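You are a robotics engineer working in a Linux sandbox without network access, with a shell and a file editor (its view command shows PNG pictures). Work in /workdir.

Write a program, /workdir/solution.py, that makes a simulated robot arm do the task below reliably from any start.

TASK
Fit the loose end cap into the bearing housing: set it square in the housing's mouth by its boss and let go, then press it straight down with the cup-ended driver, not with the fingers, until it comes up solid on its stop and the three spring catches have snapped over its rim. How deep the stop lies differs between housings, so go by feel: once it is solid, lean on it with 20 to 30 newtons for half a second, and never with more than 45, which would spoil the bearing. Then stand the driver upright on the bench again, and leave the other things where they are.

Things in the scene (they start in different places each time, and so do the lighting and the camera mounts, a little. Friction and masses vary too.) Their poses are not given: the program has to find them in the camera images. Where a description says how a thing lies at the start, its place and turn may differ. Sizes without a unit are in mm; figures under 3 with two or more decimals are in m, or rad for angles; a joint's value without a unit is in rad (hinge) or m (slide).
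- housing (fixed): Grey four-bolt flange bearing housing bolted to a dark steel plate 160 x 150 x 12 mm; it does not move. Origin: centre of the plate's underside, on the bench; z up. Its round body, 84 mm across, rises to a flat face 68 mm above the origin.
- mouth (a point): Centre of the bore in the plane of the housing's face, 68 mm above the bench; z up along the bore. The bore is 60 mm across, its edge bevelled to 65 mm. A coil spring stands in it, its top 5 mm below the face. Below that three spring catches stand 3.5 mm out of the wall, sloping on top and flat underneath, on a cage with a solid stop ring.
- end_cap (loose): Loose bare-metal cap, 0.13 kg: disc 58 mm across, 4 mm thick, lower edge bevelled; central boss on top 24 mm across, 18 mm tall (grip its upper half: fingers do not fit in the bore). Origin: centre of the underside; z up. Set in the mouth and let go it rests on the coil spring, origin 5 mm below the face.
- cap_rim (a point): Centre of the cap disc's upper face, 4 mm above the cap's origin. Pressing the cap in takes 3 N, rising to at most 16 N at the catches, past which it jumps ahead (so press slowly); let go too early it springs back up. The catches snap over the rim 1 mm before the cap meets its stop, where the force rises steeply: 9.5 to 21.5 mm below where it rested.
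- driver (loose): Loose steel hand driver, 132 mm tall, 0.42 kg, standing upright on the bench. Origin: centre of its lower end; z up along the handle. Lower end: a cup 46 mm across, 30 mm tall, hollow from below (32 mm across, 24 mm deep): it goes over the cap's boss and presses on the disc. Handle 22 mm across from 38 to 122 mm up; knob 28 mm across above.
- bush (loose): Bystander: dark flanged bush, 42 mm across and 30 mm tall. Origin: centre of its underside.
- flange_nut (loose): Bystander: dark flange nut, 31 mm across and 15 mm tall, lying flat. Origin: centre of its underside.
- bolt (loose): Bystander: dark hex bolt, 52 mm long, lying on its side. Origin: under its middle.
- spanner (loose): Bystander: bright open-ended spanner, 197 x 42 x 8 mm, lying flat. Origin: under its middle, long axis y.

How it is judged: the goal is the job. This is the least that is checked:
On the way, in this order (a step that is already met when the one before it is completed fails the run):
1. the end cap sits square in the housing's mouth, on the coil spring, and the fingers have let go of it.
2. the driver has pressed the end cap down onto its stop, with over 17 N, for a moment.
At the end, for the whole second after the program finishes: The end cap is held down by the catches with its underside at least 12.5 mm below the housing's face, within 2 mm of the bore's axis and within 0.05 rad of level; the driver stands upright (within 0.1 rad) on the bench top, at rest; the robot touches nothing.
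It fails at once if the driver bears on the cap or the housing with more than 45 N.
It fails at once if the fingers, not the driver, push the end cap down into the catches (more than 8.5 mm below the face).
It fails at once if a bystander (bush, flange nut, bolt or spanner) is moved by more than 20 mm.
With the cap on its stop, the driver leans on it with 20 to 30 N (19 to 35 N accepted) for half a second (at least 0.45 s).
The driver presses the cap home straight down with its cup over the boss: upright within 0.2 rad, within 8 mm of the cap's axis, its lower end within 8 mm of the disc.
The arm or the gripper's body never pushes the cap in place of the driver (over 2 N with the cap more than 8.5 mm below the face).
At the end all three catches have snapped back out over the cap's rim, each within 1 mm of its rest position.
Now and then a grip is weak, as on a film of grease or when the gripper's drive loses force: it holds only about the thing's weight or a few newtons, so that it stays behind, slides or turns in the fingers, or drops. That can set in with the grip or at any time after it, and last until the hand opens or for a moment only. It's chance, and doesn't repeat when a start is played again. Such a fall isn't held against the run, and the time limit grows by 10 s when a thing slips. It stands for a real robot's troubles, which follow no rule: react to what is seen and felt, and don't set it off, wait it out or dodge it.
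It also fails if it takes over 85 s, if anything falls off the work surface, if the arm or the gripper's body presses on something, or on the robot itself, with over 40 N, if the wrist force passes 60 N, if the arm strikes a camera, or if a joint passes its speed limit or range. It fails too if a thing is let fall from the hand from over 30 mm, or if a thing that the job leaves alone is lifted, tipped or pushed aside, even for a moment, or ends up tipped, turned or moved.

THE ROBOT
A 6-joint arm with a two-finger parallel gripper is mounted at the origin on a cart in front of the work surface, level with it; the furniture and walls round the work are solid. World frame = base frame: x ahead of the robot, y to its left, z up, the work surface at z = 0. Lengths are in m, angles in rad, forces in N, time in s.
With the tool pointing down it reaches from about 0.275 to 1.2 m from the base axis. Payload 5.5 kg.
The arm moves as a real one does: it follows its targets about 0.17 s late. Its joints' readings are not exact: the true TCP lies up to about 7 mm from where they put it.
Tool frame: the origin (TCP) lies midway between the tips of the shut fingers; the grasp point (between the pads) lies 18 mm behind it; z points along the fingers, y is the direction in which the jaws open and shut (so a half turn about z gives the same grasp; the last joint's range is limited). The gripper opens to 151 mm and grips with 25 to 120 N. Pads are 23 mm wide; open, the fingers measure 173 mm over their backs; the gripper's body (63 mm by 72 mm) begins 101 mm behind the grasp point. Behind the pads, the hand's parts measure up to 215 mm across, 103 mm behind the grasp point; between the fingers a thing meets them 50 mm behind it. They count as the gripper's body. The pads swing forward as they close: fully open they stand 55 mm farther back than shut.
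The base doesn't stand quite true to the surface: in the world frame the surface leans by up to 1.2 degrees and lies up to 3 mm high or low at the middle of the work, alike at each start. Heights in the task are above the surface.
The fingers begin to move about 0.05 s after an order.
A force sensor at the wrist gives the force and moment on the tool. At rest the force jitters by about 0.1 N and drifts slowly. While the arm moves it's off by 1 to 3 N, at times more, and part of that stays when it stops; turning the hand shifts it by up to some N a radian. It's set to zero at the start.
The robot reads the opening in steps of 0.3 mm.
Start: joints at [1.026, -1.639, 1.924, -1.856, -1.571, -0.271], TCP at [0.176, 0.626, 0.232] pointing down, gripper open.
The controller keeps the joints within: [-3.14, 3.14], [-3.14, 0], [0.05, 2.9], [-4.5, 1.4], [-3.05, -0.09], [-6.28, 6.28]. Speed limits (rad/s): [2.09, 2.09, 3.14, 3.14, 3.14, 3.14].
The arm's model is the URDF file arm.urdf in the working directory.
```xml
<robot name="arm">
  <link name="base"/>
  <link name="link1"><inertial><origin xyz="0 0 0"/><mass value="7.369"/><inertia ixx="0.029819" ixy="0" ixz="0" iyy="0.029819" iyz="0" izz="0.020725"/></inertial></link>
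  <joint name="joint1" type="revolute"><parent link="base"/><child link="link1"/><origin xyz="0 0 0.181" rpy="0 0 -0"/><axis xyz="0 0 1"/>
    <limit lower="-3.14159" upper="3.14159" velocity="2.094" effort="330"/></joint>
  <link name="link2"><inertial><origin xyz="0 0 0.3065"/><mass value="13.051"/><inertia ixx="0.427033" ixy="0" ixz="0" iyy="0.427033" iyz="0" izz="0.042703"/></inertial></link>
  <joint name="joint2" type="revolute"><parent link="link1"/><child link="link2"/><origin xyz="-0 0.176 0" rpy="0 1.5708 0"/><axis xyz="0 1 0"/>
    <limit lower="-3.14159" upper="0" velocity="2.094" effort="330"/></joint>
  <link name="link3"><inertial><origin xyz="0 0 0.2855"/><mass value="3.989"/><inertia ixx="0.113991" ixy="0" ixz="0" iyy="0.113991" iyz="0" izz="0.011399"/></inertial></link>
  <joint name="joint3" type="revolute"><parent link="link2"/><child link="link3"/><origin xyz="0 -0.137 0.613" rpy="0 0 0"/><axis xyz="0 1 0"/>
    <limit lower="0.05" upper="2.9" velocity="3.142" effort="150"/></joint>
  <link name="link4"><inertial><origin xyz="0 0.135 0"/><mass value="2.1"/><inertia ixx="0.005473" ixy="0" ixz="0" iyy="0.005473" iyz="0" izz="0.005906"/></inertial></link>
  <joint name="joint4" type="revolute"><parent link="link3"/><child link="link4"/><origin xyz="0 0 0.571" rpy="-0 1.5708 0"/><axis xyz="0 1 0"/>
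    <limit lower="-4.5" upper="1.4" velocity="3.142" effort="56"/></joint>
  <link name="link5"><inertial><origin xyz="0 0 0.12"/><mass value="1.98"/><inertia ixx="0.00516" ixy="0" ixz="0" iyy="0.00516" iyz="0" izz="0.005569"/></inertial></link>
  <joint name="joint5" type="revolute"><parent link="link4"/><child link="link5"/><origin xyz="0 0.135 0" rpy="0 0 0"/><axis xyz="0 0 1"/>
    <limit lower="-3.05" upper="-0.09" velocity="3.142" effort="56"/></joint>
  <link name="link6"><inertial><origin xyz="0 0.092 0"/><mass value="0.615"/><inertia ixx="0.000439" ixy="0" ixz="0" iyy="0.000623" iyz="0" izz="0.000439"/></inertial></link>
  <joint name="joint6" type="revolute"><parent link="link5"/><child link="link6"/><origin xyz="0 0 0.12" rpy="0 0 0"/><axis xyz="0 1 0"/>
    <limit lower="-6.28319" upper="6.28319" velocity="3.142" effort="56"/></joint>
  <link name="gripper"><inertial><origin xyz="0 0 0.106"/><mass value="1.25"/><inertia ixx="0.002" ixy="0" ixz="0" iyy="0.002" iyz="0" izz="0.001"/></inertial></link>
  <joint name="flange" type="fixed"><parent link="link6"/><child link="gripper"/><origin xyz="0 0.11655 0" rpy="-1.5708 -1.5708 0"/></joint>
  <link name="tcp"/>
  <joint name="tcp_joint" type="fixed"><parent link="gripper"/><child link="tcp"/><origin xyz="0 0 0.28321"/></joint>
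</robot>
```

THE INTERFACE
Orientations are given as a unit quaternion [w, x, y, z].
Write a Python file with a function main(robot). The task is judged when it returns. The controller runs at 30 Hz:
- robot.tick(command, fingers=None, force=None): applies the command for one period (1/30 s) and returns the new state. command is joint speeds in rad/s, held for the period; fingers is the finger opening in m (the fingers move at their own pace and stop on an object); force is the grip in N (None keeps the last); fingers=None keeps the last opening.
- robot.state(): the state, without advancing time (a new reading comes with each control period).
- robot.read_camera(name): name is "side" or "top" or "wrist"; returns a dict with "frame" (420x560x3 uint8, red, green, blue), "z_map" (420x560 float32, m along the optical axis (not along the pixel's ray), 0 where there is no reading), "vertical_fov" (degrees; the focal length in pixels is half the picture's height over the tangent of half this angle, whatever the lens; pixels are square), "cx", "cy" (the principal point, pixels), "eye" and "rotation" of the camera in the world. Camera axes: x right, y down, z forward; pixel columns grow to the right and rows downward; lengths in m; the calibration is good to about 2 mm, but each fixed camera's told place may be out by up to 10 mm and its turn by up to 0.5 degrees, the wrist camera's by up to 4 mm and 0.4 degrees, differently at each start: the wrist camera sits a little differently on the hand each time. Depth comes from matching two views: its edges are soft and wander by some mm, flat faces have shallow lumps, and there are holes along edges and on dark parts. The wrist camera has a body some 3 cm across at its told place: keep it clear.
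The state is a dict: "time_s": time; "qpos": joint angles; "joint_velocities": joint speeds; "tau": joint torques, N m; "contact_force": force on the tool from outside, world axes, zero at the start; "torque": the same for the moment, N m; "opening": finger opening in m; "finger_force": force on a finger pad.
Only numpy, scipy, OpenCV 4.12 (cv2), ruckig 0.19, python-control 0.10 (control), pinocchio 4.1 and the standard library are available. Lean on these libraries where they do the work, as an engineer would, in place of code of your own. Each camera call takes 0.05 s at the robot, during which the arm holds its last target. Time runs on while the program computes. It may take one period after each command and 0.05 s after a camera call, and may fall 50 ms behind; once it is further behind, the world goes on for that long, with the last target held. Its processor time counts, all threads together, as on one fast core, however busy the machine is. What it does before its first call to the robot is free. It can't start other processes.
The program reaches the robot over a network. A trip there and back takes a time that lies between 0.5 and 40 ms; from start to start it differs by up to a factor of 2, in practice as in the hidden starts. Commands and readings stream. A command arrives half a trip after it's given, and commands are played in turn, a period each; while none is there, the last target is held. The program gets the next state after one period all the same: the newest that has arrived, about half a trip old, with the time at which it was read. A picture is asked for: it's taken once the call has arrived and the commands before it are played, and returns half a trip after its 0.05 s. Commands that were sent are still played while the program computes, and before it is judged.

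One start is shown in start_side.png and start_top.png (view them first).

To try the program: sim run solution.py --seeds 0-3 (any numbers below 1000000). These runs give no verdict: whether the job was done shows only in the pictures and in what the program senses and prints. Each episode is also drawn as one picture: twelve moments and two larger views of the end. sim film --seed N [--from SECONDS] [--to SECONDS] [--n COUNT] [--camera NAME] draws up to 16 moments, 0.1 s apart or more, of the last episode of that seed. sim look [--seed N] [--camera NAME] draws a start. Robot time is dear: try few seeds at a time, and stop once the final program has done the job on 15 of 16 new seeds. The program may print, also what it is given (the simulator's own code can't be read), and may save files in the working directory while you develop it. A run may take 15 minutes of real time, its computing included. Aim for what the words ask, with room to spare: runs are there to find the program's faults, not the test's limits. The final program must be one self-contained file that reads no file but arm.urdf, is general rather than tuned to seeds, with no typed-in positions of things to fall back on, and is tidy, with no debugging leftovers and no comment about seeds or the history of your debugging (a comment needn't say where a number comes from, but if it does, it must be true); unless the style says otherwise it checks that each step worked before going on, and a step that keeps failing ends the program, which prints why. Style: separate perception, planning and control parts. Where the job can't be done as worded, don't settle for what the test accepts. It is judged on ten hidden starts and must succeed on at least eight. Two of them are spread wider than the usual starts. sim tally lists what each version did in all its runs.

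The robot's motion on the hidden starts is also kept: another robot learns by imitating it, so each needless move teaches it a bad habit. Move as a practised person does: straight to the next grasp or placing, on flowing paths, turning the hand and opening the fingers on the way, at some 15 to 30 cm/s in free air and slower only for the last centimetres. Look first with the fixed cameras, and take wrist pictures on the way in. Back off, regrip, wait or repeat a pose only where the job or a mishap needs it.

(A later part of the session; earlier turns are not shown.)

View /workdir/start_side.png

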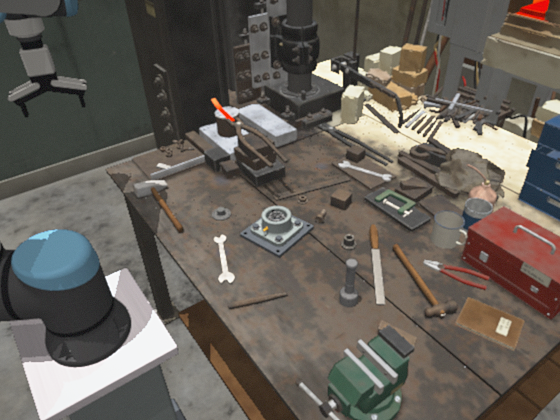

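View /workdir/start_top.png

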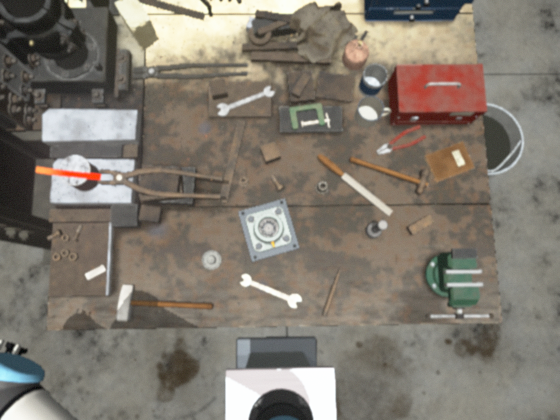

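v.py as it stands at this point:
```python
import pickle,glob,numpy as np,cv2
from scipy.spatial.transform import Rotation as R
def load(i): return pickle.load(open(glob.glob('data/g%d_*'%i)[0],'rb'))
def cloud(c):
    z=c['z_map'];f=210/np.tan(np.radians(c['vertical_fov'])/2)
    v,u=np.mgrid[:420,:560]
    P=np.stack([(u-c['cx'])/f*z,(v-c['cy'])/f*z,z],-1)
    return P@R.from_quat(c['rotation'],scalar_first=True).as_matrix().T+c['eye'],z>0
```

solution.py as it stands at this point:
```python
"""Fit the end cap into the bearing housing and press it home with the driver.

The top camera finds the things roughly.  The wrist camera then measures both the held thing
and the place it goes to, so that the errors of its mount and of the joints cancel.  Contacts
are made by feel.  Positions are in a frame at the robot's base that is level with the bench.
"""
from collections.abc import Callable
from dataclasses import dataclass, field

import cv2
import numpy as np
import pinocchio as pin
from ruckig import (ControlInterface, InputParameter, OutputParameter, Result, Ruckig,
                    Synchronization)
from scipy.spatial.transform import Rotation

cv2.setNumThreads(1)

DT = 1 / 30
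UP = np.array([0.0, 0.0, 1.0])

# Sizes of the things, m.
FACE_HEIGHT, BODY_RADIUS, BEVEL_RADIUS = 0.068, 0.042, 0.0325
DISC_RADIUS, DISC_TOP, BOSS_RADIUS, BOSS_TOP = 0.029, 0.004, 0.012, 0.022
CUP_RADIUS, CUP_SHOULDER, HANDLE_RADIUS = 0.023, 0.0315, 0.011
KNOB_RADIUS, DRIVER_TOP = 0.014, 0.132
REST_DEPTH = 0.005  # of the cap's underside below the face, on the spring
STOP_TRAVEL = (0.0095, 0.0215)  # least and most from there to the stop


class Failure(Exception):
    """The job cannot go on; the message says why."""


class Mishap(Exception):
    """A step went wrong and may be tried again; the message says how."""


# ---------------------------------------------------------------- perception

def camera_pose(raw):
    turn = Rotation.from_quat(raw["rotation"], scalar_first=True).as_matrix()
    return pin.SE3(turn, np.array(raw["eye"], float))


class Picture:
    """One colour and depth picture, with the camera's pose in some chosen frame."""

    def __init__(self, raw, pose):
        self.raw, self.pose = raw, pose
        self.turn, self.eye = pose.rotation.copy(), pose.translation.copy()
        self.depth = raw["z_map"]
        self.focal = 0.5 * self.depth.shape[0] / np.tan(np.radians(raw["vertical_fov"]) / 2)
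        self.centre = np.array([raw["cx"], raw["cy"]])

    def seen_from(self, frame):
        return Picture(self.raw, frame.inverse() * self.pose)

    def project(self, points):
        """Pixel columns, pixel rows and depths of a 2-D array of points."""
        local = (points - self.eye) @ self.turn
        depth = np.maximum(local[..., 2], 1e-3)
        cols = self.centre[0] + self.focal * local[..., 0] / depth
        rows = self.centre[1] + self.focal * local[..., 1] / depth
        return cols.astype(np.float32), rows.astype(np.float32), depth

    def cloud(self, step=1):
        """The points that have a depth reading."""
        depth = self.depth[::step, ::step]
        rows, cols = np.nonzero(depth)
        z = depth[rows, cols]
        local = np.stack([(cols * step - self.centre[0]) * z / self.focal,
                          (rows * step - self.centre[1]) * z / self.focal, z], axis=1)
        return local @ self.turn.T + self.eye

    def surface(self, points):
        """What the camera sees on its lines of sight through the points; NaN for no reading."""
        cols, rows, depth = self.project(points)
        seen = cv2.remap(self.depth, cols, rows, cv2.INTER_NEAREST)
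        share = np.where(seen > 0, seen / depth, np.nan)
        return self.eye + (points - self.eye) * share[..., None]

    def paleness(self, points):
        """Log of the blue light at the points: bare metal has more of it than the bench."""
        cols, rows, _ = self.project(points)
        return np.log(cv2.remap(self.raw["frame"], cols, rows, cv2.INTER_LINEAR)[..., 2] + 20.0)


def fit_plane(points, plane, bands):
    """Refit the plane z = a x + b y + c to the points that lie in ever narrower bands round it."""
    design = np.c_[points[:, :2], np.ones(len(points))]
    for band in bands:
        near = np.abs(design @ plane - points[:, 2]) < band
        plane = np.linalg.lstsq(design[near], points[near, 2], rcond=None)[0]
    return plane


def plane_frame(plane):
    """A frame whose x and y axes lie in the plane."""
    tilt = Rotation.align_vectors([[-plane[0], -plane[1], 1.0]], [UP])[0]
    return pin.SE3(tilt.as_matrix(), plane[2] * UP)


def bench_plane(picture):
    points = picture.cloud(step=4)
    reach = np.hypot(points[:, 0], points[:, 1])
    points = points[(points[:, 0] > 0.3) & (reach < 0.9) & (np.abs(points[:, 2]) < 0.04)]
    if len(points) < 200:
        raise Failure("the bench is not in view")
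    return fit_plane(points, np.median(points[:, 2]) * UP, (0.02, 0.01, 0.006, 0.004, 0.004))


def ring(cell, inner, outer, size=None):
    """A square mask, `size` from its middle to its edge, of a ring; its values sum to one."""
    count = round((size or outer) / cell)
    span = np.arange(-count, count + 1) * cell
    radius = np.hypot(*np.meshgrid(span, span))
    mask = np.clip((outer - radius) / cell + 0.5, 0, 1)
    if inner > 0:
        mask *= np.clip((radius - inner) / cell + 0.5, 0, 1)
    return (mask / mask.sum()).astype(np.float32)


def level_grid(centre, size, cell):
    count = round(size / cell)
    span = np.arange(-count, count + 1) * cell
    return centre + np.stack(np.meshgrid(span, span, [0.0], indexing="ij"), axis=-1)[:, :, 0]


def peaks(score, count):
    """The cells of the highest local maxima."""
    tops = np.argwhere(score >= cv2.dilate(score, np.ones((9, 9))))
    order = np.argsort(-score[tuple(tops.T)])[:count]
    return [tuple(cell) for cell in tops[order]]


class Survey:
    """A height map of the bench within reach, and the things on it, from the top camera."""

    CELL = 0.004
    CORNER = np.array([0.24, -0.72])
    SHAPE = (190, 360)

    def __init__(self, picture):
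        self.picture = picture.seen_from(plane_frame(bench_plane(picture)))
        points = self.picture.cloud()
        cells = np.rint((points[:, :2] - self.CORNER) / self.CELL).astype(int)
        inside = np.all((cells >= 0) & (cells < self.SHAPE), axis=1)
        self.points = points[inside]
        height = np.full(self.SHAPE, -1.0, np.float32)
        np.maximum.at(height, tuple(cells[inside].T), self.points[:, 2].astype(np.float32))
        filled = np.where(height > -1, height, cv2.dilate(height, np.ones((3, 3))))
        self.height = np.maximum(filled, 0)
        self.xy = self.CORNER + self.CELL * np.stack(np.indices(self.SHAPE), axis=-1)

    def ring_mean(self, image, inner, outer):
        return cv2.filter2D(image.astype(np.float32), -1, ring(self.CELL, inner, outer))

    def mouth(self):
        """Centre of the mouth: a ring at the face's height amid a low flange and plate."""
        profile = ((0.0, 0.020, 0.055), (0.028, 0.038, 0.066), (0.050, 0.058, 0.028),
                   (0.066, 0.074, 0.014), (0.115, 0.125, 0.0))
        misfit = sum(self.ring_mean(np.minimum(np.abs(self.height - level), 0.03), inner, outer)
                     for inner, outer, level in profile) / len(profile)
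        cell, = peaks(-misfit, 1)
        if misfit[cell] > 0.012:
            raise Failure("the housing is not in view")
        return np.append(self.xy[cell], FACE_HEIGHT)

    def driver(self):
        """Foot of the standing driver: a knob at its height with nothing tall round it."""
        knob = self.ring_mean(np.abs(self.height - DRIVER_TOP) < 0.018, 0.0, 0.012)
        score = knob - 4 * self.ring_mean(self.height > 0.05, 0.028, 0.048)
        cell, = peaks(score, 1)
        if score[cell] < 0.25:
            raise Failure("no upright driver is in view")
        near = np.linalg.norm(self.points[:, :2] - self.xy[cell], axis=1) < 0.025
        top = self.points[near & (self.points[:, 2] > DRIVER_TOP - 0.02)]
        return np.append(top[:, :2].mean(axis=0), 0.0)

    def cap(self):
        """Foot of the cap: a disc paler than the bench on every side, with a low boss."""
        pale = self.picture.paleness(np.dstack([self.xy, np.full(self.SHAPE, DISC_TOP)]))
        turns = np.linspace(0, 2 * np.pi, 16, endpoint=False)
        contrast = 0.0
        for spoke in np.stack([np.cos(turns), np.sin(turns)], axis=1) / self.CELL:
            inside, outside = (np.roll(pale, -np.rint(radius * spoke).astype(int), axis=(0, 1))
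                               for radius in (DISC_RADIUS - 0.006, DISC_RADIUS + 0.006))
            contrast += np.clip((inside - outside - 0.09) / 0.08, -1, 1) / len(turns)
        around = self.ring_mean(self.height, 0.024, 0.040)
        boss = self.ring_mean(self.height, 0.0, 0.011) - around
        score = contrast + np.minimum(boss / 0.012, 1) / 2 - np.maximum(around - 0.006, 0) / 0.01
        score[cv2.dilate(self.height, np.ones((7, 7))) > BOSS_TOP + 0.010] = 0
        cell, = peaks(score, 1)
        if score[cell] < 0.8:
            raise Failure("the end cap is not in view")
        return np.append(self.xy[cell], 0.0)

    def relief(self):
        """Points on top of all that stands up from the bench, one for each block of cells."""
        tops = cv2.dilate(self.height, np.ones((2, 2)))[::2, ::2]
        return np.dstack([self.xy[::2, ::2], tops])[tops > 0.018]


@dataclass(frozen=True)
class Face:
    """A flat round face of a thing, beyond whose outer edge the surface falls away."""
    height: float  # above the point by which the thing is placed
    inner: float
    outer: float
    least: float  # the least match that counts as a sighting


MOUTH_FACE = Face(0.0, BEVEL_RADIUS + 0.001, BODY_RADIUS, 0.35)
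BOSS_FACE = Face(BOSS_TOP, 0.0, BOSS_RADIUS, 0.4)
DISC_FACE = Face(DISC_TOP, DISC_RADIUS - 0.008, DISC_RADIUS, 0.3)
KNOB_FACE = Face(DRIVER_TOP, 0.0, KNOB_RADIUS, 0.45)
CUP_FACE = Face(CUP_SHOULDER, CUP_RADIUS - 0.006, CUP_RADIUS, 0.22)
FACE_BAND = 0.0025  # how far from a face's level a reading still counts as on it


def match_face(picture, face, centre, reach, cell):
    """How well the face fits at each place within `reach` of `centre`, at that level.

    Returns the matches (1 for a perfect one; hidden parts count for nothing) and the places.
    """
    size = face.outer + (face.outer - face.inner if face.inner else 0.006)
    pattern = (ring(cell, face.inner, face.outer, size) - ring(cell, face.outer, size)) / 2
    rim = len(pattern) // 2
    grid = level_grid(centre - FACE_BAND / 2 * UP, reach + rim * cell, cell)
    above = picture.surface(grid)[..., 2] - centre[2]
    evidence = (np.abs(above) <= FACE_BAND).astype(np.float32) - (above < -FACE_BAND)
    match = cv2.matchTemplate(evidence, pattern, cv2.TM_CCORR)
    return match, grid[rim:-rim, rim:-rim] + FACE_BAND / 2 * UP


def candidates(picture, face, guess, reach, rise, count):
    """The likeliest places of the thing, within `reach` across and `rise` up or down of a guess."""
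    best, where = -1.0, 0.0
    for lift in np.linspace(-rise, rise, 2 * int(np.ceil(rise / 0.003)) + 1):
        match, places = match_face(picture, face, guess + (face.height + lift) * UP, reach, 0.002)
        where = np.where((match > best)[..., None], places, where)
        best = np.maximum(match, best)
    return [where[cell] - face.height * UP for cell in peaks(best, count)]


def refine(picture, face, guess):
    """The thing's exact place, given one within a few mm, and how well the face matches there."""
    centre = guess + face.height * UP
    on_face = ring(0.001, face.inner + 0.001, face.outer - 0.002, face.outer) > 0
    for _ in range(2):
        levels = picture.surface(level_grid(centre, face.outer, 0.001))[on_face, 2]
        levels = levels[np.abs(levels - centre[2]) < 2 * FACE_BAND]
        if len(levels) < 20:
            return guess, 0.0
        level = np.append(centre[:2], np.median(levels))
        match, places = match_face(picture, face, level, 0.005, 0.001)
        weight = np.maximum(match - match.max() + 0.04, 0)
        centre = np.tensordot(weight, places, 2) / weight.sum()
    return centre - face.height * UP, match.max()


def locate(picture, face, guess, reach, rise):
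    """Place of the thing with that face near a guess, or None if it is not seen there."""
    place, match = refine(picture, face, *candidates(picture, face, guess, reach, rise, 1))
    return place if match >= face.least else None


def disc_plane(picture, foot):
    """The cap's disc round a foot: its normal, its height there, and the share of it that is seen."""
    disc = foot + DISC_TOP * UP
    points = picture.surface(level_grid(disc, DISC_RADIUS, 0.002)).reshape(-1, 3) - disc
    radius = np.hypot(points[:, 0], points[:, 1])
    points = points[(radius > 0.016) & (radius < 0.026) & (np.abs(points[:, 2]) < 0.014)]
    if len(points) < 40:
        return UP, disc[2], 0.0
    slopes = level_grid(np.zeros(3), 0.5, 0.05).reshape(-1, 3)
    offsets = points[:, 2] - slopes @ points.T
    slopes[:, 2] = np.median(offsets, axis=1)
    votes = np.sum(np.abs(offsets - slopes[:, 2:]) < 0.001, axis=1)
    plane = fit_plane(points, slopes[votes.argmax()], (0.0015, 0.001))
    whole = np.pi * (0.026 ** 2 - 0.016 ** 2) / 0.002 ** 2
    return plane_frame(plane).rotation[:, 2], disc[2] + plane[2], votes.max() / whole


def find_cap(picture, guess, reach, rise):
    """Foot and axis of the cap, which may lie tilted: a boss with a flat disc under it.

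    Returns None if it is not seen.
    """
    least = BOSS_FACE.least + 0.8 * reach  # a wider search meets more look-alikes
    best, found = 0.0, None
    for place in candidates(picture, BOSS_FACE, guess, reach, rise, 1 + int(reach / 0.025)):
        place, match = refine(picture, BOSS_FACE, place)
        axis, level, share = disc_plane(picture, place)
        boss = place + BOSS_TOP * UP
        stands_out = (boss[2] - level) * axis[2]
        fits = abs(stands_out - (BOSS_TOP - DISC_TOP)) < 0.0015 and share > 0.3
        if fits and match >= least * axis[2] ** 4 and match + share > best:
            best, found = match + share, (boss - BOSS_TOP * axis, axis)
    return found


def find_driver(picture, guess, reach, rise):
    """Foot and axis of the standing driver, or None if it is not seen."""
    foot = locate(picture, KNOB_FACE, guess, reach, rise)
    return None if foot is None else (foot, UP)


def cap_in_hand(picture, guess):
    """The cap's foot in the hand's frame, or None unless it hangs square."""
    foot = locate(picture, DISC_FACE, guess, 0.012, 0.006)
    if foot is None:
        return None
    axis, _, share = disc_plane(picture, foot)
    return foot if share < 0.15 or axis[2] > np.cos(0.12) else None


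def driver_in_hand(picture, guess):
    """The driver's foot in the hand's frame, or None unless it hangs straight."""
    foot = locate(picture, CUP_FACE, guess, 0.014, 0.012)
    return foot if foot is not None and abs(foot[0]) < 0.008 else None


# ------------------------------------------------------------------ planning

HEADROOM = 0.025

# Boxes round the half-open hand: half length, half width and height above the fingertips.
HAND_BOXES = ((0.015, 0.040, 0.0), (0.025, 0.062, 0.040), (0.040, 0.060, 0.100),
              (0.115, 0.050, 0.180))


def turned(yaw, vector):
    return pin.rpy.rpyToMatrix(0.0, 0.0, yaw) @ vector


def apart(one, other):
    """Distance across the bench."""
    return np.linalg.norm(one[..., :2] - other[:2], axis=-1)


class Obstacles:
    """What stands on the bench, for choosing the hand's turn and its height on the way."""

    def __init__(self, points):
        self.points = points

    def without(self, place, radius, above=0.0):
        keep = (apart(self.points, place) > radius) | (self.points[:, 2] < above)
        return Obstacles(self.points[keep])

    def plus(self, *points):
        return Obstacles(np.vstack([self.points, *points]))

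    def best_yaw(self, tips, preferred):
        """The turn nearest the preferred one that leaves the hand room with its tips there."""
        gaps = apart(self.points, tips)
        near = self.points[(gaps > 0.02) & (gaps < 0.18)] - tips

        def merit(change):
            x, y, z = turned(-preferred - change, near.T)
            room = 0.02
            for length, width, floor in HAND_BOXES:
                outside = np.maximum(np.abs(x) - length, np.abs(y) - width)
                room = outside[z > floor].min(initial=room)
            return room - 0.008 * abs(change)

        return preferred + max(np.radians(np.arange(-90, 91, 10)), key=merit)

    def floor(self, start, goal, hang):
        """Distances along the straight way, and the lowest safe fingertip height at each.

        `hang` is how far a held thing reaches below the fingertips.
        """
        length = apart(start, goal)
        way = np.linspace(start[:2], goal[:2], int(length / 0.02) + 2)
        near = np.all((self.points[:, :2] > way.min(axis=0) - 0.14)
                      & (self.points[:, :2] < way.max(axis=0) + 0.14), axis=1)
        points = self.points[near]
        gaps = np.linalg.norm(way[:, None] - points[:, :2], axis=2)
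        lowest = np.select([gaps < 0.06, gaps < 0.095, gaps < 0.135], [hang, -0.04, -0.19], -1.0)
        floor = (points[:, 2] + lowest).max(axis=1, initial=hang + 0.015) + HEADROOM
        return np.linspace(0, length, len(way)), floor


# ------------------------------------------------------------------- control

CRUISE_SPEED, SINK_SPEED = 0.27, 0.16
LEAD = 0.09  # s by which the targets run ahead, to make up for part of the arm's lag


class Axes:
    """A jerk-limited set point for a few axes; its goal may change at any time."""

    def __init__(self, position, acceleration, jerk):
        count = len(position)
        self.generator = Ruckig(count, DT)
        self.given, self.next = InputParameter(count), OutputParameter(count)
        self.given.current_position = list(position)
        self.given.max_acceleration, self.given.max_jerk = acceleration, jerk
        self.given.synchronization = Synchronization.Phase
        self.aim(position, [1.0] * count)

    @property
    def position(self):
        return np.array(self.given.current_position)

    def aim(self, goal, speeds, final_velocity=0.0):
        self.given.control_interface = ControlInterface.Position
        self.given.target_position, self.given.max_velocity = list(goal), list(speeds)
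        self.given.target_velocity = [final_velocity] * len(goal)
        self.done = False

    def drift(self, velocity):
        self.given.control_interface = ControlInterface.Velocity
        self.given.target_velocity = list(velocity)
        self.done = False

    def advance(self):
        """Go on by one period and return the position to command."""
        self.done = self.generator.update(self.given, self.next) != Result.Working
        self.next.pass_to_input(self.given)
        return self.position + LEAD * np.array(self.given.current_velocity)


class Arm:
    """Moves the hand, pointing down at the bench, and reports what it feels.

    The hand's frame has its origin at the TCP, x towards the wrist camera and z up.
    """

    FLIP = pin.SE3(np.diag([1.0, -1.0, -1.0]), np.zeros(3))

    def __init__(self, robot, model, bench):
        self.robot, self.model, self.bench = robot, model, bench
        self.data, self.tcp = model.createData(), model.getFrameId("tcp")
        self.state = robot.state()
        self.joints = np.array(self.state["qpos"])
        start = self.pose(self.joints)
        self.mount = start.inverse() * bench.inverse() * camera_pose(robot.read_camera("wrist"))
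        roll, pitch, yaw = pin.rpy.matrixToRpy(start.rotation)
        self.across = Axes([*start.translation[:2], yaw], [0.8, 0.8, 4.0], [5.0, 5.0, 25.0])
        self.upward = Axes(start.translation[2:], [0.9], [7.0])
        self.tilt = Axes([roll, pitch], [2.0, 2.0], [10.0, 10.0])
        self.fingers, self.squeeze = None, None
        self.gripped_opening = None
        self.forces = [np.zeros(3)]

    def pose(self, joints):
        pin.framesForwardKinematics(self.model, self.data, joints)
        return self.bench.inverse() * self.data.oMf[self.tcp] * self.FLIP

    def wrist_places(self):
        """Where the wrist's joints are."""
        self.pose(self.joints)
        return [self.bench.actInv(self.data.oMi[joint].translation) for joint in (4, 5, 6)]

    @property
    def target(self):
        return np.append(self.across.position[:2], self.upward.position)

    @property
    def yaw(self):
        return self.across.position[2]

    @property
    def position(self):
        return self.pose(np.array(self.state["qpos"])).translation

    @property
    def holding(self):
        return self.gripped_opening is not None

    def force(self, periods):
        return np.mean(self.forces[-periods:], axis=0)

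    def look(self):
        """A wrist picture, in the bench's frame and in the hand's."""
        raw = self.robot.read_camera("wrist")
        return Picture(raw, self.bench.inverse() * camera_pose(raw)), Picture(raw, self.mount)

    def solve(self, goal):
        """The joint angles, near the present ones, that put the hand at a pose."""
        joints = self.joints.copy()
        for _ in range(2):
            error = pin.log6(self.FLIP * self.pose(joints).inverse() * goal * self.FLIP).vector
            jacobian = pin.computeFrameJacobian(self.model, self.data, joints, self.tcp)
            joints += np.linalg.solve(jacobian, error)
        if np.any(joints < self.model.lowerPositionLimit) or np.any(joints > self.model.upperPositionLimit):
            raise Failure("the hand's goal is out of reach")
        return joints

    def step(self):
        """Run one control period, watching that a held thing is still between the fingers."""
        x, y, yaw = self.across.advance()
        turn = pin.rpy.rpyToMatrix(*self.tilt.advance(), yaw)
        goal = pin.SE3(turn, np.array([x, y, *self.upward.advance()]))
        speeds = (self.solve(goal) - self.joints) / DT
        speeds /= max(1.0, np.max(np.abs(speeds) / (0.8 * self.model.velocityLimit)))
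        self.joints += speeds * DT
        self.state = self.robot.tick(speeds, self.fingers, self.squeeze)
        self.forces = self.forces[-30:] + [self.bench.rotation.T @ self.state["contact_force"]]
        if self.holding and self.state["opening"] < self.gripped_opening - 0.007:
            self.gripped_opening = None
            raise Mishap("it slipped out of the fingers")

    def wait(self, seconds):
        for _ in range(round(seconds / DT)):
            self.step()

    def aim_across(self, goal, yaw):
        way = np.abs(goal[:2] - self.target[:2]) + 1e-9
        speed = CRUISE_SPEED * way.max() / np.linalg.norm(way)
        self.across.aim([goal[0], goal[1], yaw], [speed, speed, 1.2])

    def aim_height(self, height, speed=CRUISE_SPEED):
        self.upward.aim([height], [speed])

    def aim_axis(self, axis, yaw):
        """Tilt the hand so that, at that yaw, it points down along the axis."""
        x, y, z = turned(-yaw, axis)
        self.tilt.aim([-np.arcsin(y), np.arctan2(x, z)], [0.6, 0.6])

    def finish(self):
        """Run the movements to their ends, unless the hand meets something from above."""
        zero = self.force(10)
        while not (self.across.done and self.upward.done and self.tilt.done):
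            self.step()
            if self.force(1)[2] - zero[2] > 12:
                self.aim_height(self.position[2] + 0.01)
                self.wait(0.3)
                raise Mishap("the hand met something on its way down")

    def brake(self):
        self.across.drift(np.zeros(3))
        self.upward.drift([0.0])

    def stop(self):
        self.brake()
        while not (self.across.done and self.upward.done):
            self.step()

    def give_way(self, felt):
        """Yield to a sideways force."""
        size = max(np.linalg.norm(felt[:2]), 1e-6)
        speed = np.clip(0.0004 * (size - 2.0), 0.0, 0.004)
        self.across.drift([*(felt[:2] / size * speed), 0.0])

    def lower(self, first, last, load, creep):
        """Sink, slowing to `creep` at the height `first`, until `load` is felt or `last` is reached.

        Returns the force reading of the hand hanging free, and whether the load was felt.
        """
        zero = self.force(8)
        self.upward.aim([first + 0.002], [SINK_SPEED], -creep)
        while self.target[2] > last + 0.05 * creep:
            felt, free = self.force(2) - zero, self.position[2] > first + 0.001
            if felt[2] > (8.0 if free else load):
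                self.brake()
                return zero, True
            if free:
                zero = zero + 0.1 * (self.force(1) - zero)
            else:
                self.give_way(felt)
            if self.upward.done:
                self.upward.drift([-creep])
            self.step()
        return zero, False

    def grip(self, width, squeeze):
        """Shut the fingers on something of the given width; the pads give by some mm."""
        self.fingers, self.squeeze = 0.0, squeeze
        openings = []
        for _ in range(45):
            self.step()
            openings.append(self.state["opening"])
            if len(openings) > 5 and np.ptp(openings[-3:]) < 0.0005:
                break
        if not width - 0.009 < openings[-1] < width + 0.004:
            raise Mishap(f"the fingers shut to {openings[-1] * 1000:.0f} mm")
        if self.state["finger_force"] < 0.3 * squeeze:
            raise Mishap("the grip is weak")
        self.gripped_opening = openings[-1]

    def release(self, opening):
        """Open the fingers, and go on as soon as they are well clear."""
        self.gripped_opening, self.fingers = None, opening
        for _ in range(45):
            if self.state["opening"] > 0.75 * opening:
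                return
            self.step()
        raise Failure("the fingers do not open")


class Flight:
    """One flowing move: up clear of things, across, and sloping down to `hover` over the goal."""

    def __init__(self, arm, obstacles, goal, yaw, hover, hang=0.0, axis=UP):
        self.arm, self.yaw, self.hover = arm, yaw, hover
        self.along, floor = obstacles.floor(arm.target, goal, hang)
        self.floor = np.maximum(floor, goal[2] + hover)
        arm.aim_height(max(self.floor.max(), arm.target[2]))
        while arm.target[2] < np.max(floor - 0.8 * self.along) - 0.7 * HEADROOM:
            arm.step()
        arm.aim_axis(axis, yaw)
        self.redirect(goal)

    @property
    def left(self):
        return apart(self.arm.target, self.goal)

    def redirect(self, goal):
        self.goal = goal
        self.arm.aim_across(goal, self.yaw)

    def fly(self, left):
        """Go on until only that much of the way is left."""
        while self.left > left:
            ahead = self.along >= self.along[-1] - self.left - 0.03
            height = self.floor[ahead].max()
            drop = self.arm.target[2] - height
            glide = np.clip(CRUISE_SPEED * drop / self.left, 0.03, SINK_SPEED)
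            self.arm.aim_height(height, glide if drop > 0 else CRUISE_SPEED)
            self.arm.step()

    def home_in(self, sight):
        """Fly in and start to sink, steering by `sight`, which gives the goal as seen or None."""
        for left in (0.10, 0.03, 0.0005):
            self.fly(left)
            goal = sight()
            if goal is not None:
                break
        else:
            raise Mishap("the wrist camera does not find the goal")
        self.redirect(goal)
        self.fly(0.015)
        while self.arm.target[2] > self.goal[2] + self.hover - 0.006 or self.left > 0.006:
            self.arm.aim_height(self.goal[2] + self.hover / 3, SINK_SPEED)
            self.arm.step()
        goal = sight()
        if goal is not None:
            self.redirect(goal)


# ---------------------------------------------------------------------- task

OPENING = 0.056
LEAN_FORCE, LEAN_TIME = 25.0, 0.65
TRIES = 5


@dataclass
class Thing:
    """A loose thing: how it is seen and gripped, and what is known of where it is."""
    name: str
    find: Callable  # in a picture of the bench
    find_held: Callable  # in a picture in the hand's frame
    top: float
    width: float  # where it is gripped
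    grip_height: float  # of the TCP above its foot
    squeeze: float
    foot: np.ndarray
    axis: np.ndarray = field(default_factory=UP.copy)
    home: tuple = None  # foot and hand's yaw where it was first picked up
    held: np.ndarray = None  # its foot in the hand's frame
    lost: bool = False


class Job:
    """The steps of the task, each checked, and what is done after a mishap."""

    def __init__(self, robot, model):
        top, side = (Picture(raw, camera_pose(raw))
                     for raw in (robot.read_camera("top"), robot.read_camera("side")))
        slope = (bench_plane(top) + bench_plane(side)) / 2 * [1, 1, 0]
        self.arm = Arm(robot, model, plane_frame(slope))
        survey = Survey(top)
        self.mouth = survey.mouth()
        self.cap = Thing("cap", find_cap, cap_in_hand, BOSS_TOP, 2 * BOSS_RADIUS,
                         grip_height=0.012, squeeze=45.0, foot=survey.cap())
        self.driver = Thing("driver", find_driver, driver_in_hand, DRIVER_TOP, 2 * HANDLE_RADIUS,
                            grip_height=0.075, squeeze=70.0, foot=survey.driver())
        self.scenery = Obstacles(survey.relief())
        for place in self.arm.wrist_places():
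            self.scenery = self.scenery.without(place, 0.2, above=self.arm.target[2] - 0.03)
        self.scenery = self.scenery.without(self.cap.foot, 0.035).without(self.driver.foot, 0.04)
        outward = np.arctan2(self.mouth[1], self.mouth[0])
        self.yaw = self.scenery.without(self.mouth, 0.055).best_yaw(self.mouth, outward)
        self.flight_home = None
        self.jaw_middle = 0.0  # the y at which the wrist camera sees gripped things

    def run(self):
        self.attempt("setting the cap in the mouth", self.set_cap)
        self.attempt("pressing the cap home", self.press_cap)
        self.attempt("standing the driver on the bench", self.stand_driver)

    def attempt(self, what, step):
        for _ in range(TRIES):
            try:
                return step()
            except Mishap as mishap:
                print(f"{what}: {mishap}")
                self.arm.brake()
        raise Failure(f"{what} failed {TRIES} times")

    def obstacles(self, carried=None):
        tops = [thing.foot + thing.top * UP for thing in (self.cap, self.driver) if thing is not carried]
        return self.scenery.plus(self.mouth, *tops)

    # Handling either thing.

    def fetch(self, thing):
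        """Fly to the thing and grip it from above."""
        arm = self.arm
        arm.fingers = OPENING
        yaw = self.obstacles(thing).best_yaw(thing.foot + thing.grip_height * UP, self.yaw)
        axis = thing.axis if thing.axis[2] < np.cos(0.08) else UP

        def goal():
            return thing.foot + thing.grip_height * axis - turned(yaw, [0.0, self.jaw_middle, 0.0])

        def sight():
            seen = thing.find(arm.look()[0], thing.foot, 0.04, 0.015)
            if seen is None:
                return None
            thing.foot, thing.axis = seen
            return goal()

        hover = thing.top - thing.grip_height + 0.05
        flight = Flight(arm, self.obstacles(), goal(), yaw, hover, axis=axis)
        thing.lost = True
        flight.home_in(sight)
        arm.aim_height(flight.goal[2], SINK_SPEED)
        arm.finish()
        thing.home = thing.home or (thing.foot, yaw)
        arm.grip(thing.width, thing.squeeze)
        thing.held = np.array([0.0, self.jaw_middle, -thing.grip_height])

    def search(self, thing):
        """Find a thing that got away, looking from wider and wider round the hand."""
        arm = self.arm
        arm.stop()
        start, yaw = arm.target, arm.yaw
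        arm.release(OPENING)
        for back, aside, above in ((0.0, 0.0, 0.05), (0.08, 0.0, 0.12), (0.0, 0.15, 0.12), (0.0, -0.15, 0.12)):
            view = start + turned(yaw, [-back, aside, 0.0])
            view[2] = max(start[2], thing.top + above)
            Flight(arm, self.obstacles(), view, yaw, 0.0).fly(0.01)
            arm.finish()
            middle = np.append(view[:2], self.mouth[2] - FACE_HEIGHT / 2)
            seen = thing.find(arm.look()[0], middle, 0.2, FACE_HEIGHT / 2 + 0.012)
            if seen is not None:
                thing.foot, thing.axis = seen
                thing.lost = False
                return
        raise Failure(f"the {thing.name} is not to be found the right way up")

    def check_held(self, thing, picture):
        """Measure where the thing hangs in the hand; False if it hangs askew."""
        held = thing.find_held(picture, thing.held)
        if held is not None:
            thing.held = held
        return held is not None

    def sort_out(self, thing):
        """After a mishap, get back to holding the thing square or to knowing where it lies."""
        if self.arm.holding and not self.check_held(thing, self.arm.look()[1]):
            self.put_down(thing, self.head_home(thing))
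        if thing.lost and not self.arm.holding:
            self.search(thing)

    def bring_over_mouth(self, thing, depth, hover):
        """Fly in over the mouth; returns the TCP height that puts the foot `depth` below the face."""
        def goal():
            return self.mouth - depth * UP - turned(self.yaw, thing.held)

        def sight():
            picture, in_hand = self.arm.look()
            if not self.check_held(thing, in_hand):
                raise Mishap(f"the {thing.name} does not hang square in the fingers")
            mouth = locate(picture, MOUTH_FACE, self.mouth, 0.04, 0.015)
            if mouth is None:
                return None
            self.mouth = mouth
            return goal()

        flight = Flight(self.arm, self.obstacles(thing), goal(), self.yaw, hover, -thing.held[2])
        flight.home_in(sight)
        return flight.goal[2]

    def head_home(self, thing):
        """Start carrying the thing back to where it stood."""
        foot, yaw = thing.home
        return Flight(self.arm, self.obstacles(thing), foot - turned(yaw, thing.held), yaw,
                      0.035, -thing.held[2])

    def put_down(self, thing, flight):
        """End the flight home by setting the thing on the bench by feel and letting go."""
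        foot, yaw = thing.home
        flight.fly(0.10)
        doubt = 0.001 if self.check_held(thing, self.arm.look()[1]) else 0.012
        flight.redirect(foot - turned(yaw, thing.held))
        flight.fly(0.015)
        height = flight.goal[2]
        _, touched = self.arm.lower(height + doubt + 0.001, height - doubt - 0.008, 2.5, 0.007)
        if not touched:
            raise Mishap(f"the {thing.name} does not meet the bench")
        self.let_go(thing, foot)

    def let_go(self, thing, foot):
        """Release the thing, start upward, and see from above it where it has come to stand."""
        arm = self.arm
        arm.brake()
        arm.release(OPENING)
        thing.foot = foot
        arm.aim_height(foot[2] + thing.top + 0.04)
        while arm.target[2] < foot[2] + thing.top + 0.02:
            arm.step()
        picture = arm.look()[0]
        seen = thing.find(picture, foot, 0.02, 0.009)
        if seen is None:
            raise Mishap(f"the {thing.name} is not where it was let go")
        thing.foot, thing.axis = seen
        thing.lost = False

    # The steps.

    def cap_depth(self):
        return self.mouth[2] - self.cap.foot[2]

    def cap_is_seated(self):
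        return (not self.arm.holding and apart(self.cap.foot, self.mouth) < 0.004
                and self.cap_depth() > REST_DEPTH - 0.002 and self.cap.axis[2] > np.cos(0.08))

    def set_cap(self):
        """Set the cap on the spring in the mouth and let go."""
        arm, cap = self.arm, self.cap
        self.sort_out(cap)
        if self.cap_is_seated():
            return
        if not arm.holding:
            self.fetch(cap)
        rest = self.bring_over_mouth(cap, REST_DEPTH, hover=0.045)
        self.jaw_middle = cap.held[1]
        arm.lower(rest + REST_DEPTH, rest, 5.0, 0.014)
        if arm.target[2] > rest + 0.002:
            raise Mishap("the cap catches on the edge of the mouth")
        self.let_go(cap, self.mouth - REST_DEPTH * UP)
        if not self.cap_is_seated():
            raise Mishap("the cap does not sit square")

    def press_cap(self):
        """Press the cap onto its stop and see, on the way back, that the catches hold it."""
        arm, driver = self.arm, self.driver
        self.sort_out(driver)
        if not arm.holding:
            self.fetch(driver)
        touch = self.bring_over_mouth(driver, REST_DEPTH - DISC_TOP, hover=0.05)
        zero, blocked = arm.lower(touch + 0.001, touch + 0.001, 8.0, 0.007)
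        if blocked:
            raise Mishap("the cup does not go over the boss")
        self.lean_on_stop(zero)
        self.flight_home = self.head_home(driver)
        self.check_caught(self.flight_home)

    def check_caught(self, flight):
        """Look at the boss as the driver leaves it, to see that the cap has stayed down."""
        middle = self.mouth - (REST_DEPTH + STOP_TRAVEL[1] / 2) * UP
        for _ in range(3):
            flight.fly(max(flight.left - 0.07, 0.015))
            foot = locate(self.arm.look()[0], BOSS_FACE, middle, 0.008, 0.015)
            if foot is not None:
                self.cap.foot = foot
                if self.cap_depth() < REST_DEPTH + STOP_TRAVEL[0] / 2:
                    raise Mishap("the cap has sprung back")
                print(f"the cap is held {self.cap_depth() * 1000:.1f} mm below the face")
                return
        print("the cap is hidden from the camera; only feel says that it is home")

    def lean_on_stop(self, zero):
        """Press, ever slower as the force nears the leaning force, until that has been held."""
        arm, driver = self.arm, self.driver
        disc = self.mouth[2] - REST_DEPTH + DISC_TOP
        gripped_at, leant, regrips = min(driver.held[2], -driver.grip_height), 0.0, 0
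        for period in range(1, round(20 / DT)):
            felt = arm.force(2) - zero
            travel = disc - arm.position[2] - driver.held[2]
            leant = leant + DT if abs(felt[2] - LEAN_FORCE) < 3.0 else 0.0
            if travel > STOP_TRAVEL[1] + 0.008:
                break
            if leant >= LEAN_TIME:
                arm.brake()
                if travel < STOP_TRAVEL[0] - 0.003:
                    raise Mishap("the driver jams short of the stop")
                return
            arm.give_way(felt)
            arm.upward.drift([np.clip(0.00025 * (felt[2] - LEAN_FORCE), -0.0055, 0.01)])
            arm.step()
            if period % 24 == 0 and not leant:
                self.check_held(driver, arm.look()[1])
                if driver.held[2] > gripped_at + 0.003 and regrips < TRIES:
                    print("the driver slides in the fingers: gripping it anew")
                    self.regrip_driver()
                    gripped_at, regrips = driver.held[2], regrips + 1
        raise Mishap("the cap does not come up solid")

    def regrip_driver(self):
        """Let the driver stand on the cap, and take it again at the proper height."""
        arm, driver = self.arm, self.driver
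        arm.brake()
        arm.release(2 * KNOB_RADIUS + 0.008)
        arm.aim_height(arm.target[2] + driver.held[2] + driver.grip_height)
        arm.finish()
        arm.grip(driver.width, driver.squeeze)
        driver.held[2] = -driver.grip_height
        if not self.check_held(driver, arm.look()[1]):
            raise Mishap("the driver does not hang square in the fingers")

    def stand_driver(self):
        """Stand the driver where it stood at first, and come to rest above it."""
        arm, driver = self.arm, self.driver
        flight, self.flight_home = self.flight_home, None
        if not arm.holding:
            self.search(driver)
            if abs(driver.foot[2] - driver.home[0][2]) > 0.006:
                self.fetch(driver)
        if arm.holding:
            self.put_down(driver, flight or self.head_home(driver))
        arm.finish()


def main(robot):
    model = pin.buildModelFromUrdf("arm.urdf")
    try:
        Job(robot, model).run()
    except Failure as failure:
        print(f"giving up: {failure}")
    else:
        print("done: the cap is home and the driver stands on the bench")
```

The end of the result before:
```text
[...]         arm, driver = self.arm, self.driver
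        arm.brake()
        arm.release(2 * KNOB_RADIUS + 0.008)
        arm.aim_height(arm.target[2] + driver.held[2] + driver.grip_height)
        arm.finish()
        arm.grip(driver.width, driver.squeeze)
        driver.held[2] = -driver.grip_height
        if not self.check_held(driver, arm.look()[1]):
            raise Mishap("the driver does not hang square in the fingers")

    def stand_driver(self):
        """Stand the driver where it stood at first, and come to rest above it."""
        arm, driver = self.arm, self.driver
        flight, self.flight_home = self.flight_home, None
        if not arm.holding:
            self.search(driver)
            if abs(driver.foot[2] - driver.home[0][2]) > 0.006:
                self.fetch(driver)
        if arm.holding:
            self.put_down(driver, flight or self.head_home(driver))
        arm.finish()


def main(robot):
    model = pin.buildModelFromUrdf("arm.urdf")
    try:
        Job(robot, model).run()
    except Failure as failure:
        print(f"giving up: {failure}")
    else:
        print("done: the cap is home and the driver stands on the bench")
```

```bash
cd /workdir; python3 - <<'E'
s=open('solution.py').read()
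def rep(a,b):
    global s
    assert s.count(a)==1,a
    s=s.replace(a,b)
rep('''    least: float  # the least match that counts as a sighting
''','''    least: float

    def needed(self, reach):
        """The least match that counts as a sighting; a wider search meets more look-alikes."""
        return self.least + 0.8 * reach
''')
rep("match >= face.least else","match >= face.needed(reach) else")
rep("    least = BOSS_FACE.least + 0.8 * reach  # a wider search meets more look-alikes\n","")
rep("match >= least * axis","match >= BOSS_FACE.needed(reach) * axis")
rep("its normal, its height there, and the share of it that is seen.","its normal, its height there, and the share of it in view.")
rep("        if np.any(joints < self.model.lowerPositionLimit) or np.any(joints > self.model.upperPositionLimit):",
    "        lowest, highest = self.model.lowerPositionLimit, self.model.upperPositionLimit\n        if np.any(joints < lowest) or np.any(joints > highest):")
rep("Sink, slowing to `creep` at the height `first`, until `load` is felt or `last` is reached.","Sink, at `creep` speed from the height `first`, until `load` is felt or `last` reached.")
rep("        tops = [thing.foot + thing.top * UP for thing in (self.cap, self.driver) if thing is not carried]",
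    "        tops = [thing.foot + thing.top * UP\n                for thing in (self.cap, self.driver) if thing is not carried]")
rep("in ((0.0, 0.0, 0.05), (0.08, 0.0, 0.12), (0.0, 0.15, 0.12), (0.0, -0.15, 0.12)):","in SEARCH_VIEWS:")
rep("TRIES = 5\n","""TRIES = 5

# Where the hand looks from for a lost thing: back, aside, and above the thing's top.
SEARCH_VIEWS = ((0.0, 0.0, 0.05), (0.08, 0.0, 0.12), (0.0, 0.15, 0.12), (0.0, -0.15, 0.12))
""")
rep("Fly in over the mouth; returns the TCP height that puts the foot `depth` below the face.","Fly in over the mouth; returns the TCP height with the foot `depth` below the face.")
a=s.index("    def grip(self");b=s.index("    def release(self")
s=s[:a]+'''    def shut(self, squeeze):
        """Shut the fingers until they stand still, and return the opening."""
        self.fingers, self.squeeze = 0.0, squeeze
        openings = []
        for _ in range(45):
            self.step()
            openings.append(self.state["opening"])
            if len(openings) > 5 and np.ptp(openings[-3:]) < 0.0005:
                break
        return openings[-1]

    def grip(self, width, squeeze):
        """Take a firm hold of something of the given width; the pads give by some mm."""
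        for _ in range(2):
            opening = self.shut(squeeze)
            if not width - 0.009 < opening < width + 0.004:
                raise Mishap(f"the fingers shut to {opening * 1000:.0f} mm")
            if self.state["finger_force"] > 0.3 * squeeze:
                self.gripped_opening = opening
                return
            print("the grip is weak: gripping anew")
            self.release(width + 0.02)
        raise Mishap("the grip stays weak")

'''+s[b:]
rep('''        """Press, ever slower as the force nears the leaning force, until that has been held."""''',
'''        """Press, ever slower as the force nears the leaning force, until that has been held.

        `zero` is the reading with the driver hanging free, so `felt` is the load on the cap.
        """''')
rep('''                if travel < STOP_TRAVEL[0] - 0.003:
                    raise Mishap("the driver jams short of the stop")
''','''                if travel < STOP_TRAVEL[0] - 0.003:
                    raise Mishap("the driver jams short of the stop")
                print(f"solid after {travel * 1000:.1f} mm; leant on it with {felt[2]:.1f} N")
''')
open('solution.py','w').write(s)
E
awk 'length>100{print FNR": "length}' solution.py; python3 -m pyflakes solution.py 2>&1|head; sed -n 1,45p solution.py; sim run solution.py --seeds 1000-1007 | grep -v "printed" | sed 's/peaks.*: {/{/'
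```

```text
"""Fit the end cap into the bearing housing and press it home with the driver.

The top camera finds the things roughly.  The wrist camera then measures both the held thing
and the place it goes to, so that the errors of its mount and of the joints cancel.  Contacts
are made by feel.  Positions are in a frame at the robot's base that is level with the bench.
"""
from collections.abc import Callable
from dataclasses import dataclass, field

import cv2
import numpy as np
import pinocchio as pin
from ruckig import (ControlInterface, InputParameter, OutputParameter, Result, Ruckig,
                    Synchronization)
from scipy.spatial.transform import Rotation

cv2.setNumThreads(1)

DT = 1 / 30
UP = np.array([0.0, 0.0, 1.0])

# Sizes of the things, m.
FACE_HEIGHT, BODY_RADIUS, BEVEL_RADIUS = 0.068, 0.042, 0.0325
DISC_RADIUS, DISC_TOP, BOSS_RADIUS, BOSS_TOP = 0.029, 0.004, 0.012, 0.022
CUP_RADIUS, CUP_SHOULDER, HANDLE_RADIUS = 0.023, 0.0315, 0.011
KNOB_RADIUS, DRIVER_TOP = 0.014, 0.132
REST_DEPTH = 0.005  # of the cap's underside below the face, on the spring
STOP_TRAVEL = (0.0095, 0.0215)  # least and most from there to the stop


class Failure(Exception):
    """The job cannot go on; the message says why."""


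class Mishap(Exception):
    """A step went wrong and may be tried again; the message says how."""


# ---------------------------------------------------------------- perception

def camera_pose(raw):
    turn = Rotation.from_quat(raw["rotation"], scalar_first=True).as_matrix()
    return pin.SE3(turn, np.array(raw["eye"], float))


seed 1000: ran (25.12 s)
  {'wrist_N': 19.83, 'joint_speed': 0.42}
    solid after 18.3 mm; leant on it with 23.7 N
    the cap is held 21.9 mm below the face
    done: the cap is home and the driver stands on the bench
seed 1001: ran (27.0 s)
  {'wrist_N': 20.01, 'joint_speed': 0.52}
    solid after 21.4 mm; leant on it with 24.0 N
    the cap is held 25.0 mm below the face
    done: the cap is home and the driver stands on the bench
seed 1002: ran (22.01 s)
  {'wrist_N': 18.7, 'joint_speed': 0.25}
    solid after 12.2 mm; leant on it with 23.9 N
    the cap is held 16.6 mm below the face
    done: the cap is home and the driver stands on the bench
seed 1003: ran (23.62 s)
  {'wrist_N': 19.48, 'joint_speed': 0.39}
    solid after 11.5 mm; leant on it with 24.1 N
    the cap is held 15.6 mm below the face
    done: the cap is home and the driver stands on the bench
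seed 1004: ran (28.26 s)
  {'wrist_N': 18.6, 'joint_speed': 0.25}
    the driver slides in the fingers: gripping it anew
    solid after 19.4 mm; leant on it with 23.6 N
    the cap is held 23.8 mm below the face
    done: the cap is home and the driver stands on the bench
seed 1005: ran (22.92 s)
  {'wrist_N': 19.37, 'joint_speed': 0.26}
    solid after 12.0 mm; leant on it with 23.8 N
    the cap is held 16.2 mm below the face
    done: the cap is home and the driver stands on the bench
seed 1006: ran (23.35 s)
  {'wrist_N': 19.07, 'joint_speed': 0.3}
    solid after 20.8 mm; leant on it with 23.9 N
    the cap is held 24.8 mm below the face
    done: the cap is home and the driver stands on the bench
seed 1007: ran (23.01 s)
  {'wrist_N': 19.98, 'joint_speed': 0.25}
    solid after 14.5 mm; leant on it with 24.0 N
    the cap is held 19.4 mm below the face
    done: the cap is home and the driver stands on the bench
seed 1000 drawn, picture: /workdir/pics/film_89_1000.png
seed 1001 drawn, picture: /workdir/pics/film_89_1001.png
seed 1002 drawn, picture: /workdir/pics/film_89_1002.png
seed 1003 drawn, picture: /workdir/pics/film_89_1003.png
seed 1004 drawn, picture: /workdir/pics/film_89_1004.png
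seed 1005 drawn, picture: /workdir/pics/film_89_1005.png
seed 1006 drawn, picture: /workdir/pics/film_89_1006.png
seed 1007 drawn, picture: /workdir/pics/film_89_1007.png
8 run
```

```bash
cd /workdir; sim run solution.py --seeds 1008-1015 | grep -v "printed" | sed 's/peaks.*: {/{/'
```

View /workdir/pics/film_89_1001.png

```text
seed 1008: ran (22.92 s)
  {'wrist_N': 20.47, 'joint_speed': 0.28}
    solid after 13.4 mm; leant on it with 23.9 N
    the cap is held 17.6 mm below the face
    done: the cap is home and the driver stands on the bench
seed 1009: ran (21.45 s)
  {'wrist_N': 20.51, 'joint_speed': 0.23}
    solid after 11.1 mm; leant on it with 24.3 N
    the cap is held 14.8 mm below the face
    done: the cap is home and the driver stands on the bench
seed 1010: ran (20.99 s)
  {'wrist_N': 19.36, 'joint_speed': 0.29}
    solid after 14.9 mm; leant on it with 24.0 N
    the cap is held 19.1 mm below the face
    done: the cap is home and the driver stands on the bench
seed 1011: ran (22.32 s)
  {'wrist_N': 19.98, 'joint_speed': 0.26}
    solid after 11.6 mm; leant on it with 23.9 N
    the cap is held 15.8 mm below the face
    done: the cap is home and the driver stands on the bench
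seed 1012: ran (20.91 s)
  {'wrist_N': 18.84, 'joint_speed': 0.28}
    solid after 13.9 mm; leant on it with 24.0 N
    the cap is held 18.2 mm below the face
    done: the cap is home and the driver stands on the bench
seed 1013: ran (25.91 s)
  {'wrist_N': 20.62, 'joint_speed': 0.4}
    solid after 16.3 mm; leant on it with 24.1 N
    the cap is held 19.7 mm below the face
    done: the cap is home and the driver stands on the bench
seed 1014: ran (21.55 s)
  {'wrist_N': 19.3, 'joint_speed': 0.25}
    solid after 13.1 mm; leant on it with 23.7 N
    the cap is held 17.1 mm below the face
    done: the cap is home and the driver stands on the bench
seed 1015: ran (22.99 s)
  {'wrist_N': 18.18, 'joint_speed': 0.34}
    solid after 17.6 mm; leant on it with 23.6 N
    the cap is held 21.1 mm below the face
    done: the cap is home and the driver stands on the bench
seed 1008 drawn, picture: /workdir/pics/film_97_1008.png
seed 1009 drawn, picture: /workdir/pics/film_97_1009.png
seed 1010 drawn, picture: /workdir/pics/film_97_1010.png
seed 1011 drawn, picture: /workdir/pics/film_97_1011.png
seed 1012 drawn, picture: /workdir/pics/film_97_1012.png
seed 1013 drawn, picture: /workdir/pics/film_97_1013.png
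seed 1014 drawn, picture: /workdir/pics/film_97_1014.png
seed 1015 drawn, picture: /workdir/pics/film_97_1015.png
8 run
```

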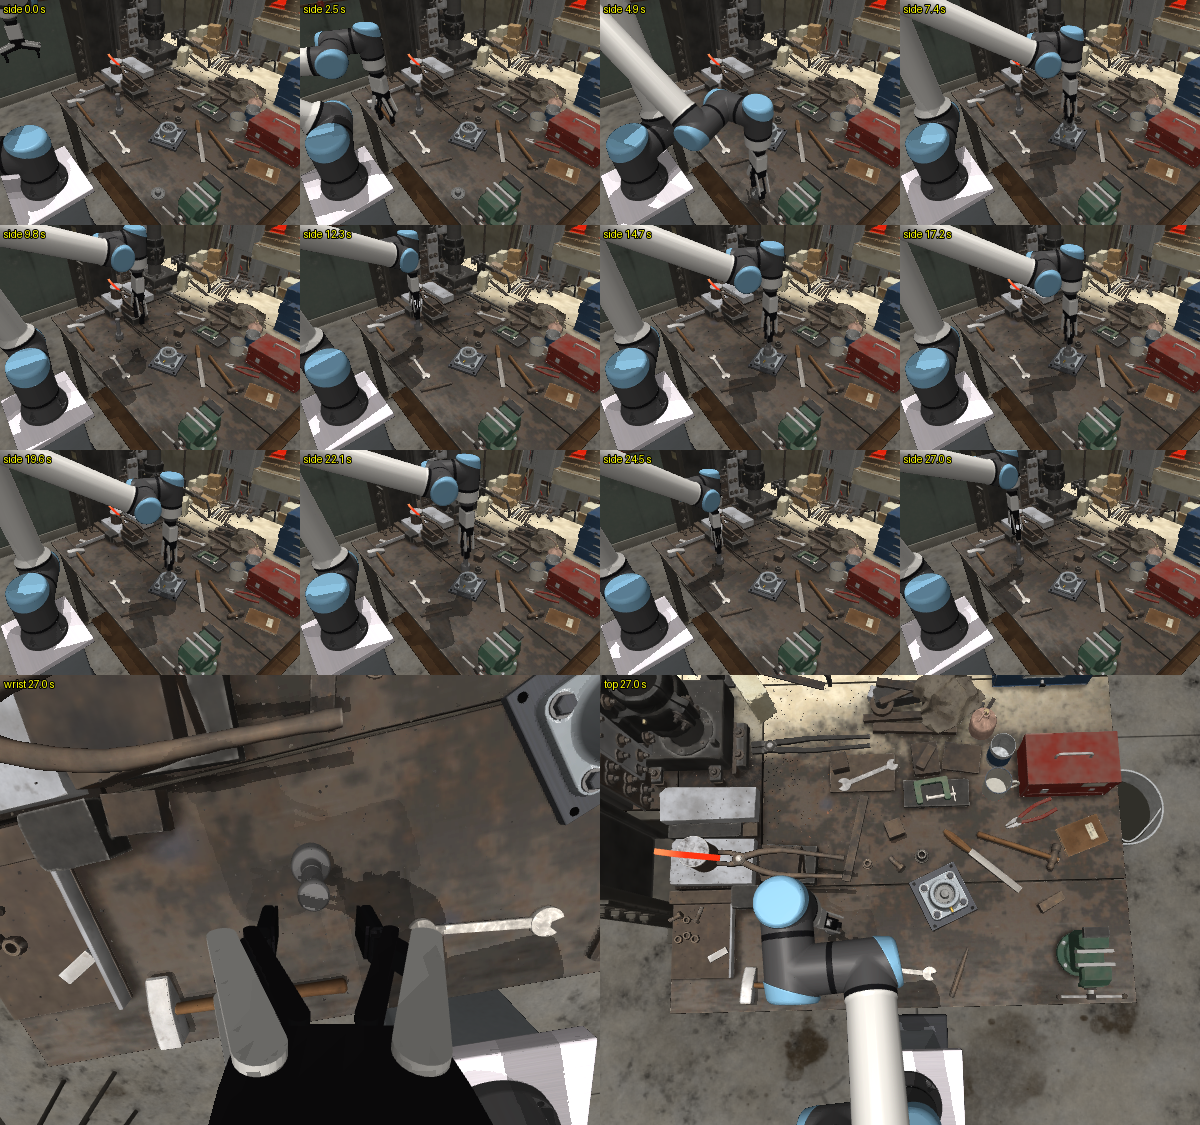

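```bash
cd /workdir; cat > mock.py <<'E'
from solution import *
from v import load
d=load(0)
class R:
    def __init__(s): s.q=d['s']['qpos'].copy();s.log=[]
    def state(s): return dict(d['s'],qpos=s.q.copy())
    def read_camera(s,n): return d[n]
    def tick(s,v,f=None,g=None): s.q+=v*DT;s.log.append((s.q.copy(),v));return s.state()
m=pin.buildModelFromUrdf('arm.urdf')
for g in((.5,-.3),(.38,-.3),(.34,-.3),(.31,-.3),(.31,-.42),(.31,-.1),(.31,.3)):
    r=R();a=Arm(r,m,pin.SE3.Identity())
    try: Flight(a,Obstacles(np.zeros((0,3))),np.array([*g,.012]),0.,.06).fly(.001);e=''
    except Failure as x:e=x
    q=np.array([l[0] for l in r.log]);P=np.array([a.pose(x).translation for x in q])
    print(g,'rmin %.3f q3max %.2f vmax'%(np.hypot(P[:,0],P[:,1]).min(),q[:,2].max()),(abs(np.array([l[1] for l in r.log]))/m.velocityLimit).max().round(2),len(q)/30,e)
E
python3 mock.py
```

```text
(0.5, -0.3) rmin 0.373 q3max 2.44 vmax 0.37 4.033333333333333 
(0.38, -0.3) rmin 0.306 q3max 2.51 vmax 0.46 3.9 
(0.34, -0.3) rmin 0.282 q3max 2.54 vmax 0.51 3.9 
(0.31, -0.3) rmin 0.264 q3max 2.55 vmax 0.56 3.8666666666666667 
(0.31, -0.42) rmin 0.254 q3max 2.54 vmax 0.59 4.3 
(0.31, -0.1) rmin 0.287 q3max 2.59 vmax 0.5 3.1333333333333333 
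(0.31, 0.3) rmin 0.430 q3max 2.46 vmax 0.31 1.7
```

```bash
cd /workdir; rm -rf dev*.py out*.txt p1.py p2.py e1.py s0.py g2.py grab.py inj*.py rec.py chk.py pl.py v.py mock.py dbg_version.py a.png b.png data logs tops __pycache__; ls; grep -ciE "dbg|seed" solution.py; sim tally solution.py | tail -8
```

```text
arm.urdf
pics
solution.py
start_side.png
start_top.png
0
version 16, dev5.py: 1 runs, on seeds 5; peak wrist force 14 N, highest fall 22 mm, largest shift of a thing to be left alone 0 mm
version 17, dev4.py: 1 runs, on seeds 4; peak wrist force 19 N, highest fall 21 mm, largest shift of a thing to be left alone 0 mm
version 18, dev6.py: 1 runs, on seeds 6; peak wrist force 20 N, highest fall 69 mm, largest shift of a thing to be left alone 0 mm
version 19, dev8.py: 1 runs, on seeds 8; peak wrist force 20 N, highest fall 0 mm, largest shift of a thing to be left alone 0 mm
version 20, dev6.py: 1 runs, on seeds 6; peak wrist force 10 N, highest fall 51 mm, largest shift of a thing to be left alone 0 mm
version 21, dev5.py: 1 runs, on seeds 5; peak wrist force 20 N, highest fall 62 mm, largest shift of a thing to be left alone 0 mm
version 22, dev8.py: 1 runs, on seeds 8; peak wrist force 20 N, highest fall 0 mm, largest shift of a thing to be left alone 0 mm
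version 23, solution.py as it stands: 16 runs, on seeds 1000-1015; peak wrist force 21 N, highest fall 0 mm, largest shift of a thing to be left alone 0 mm
```

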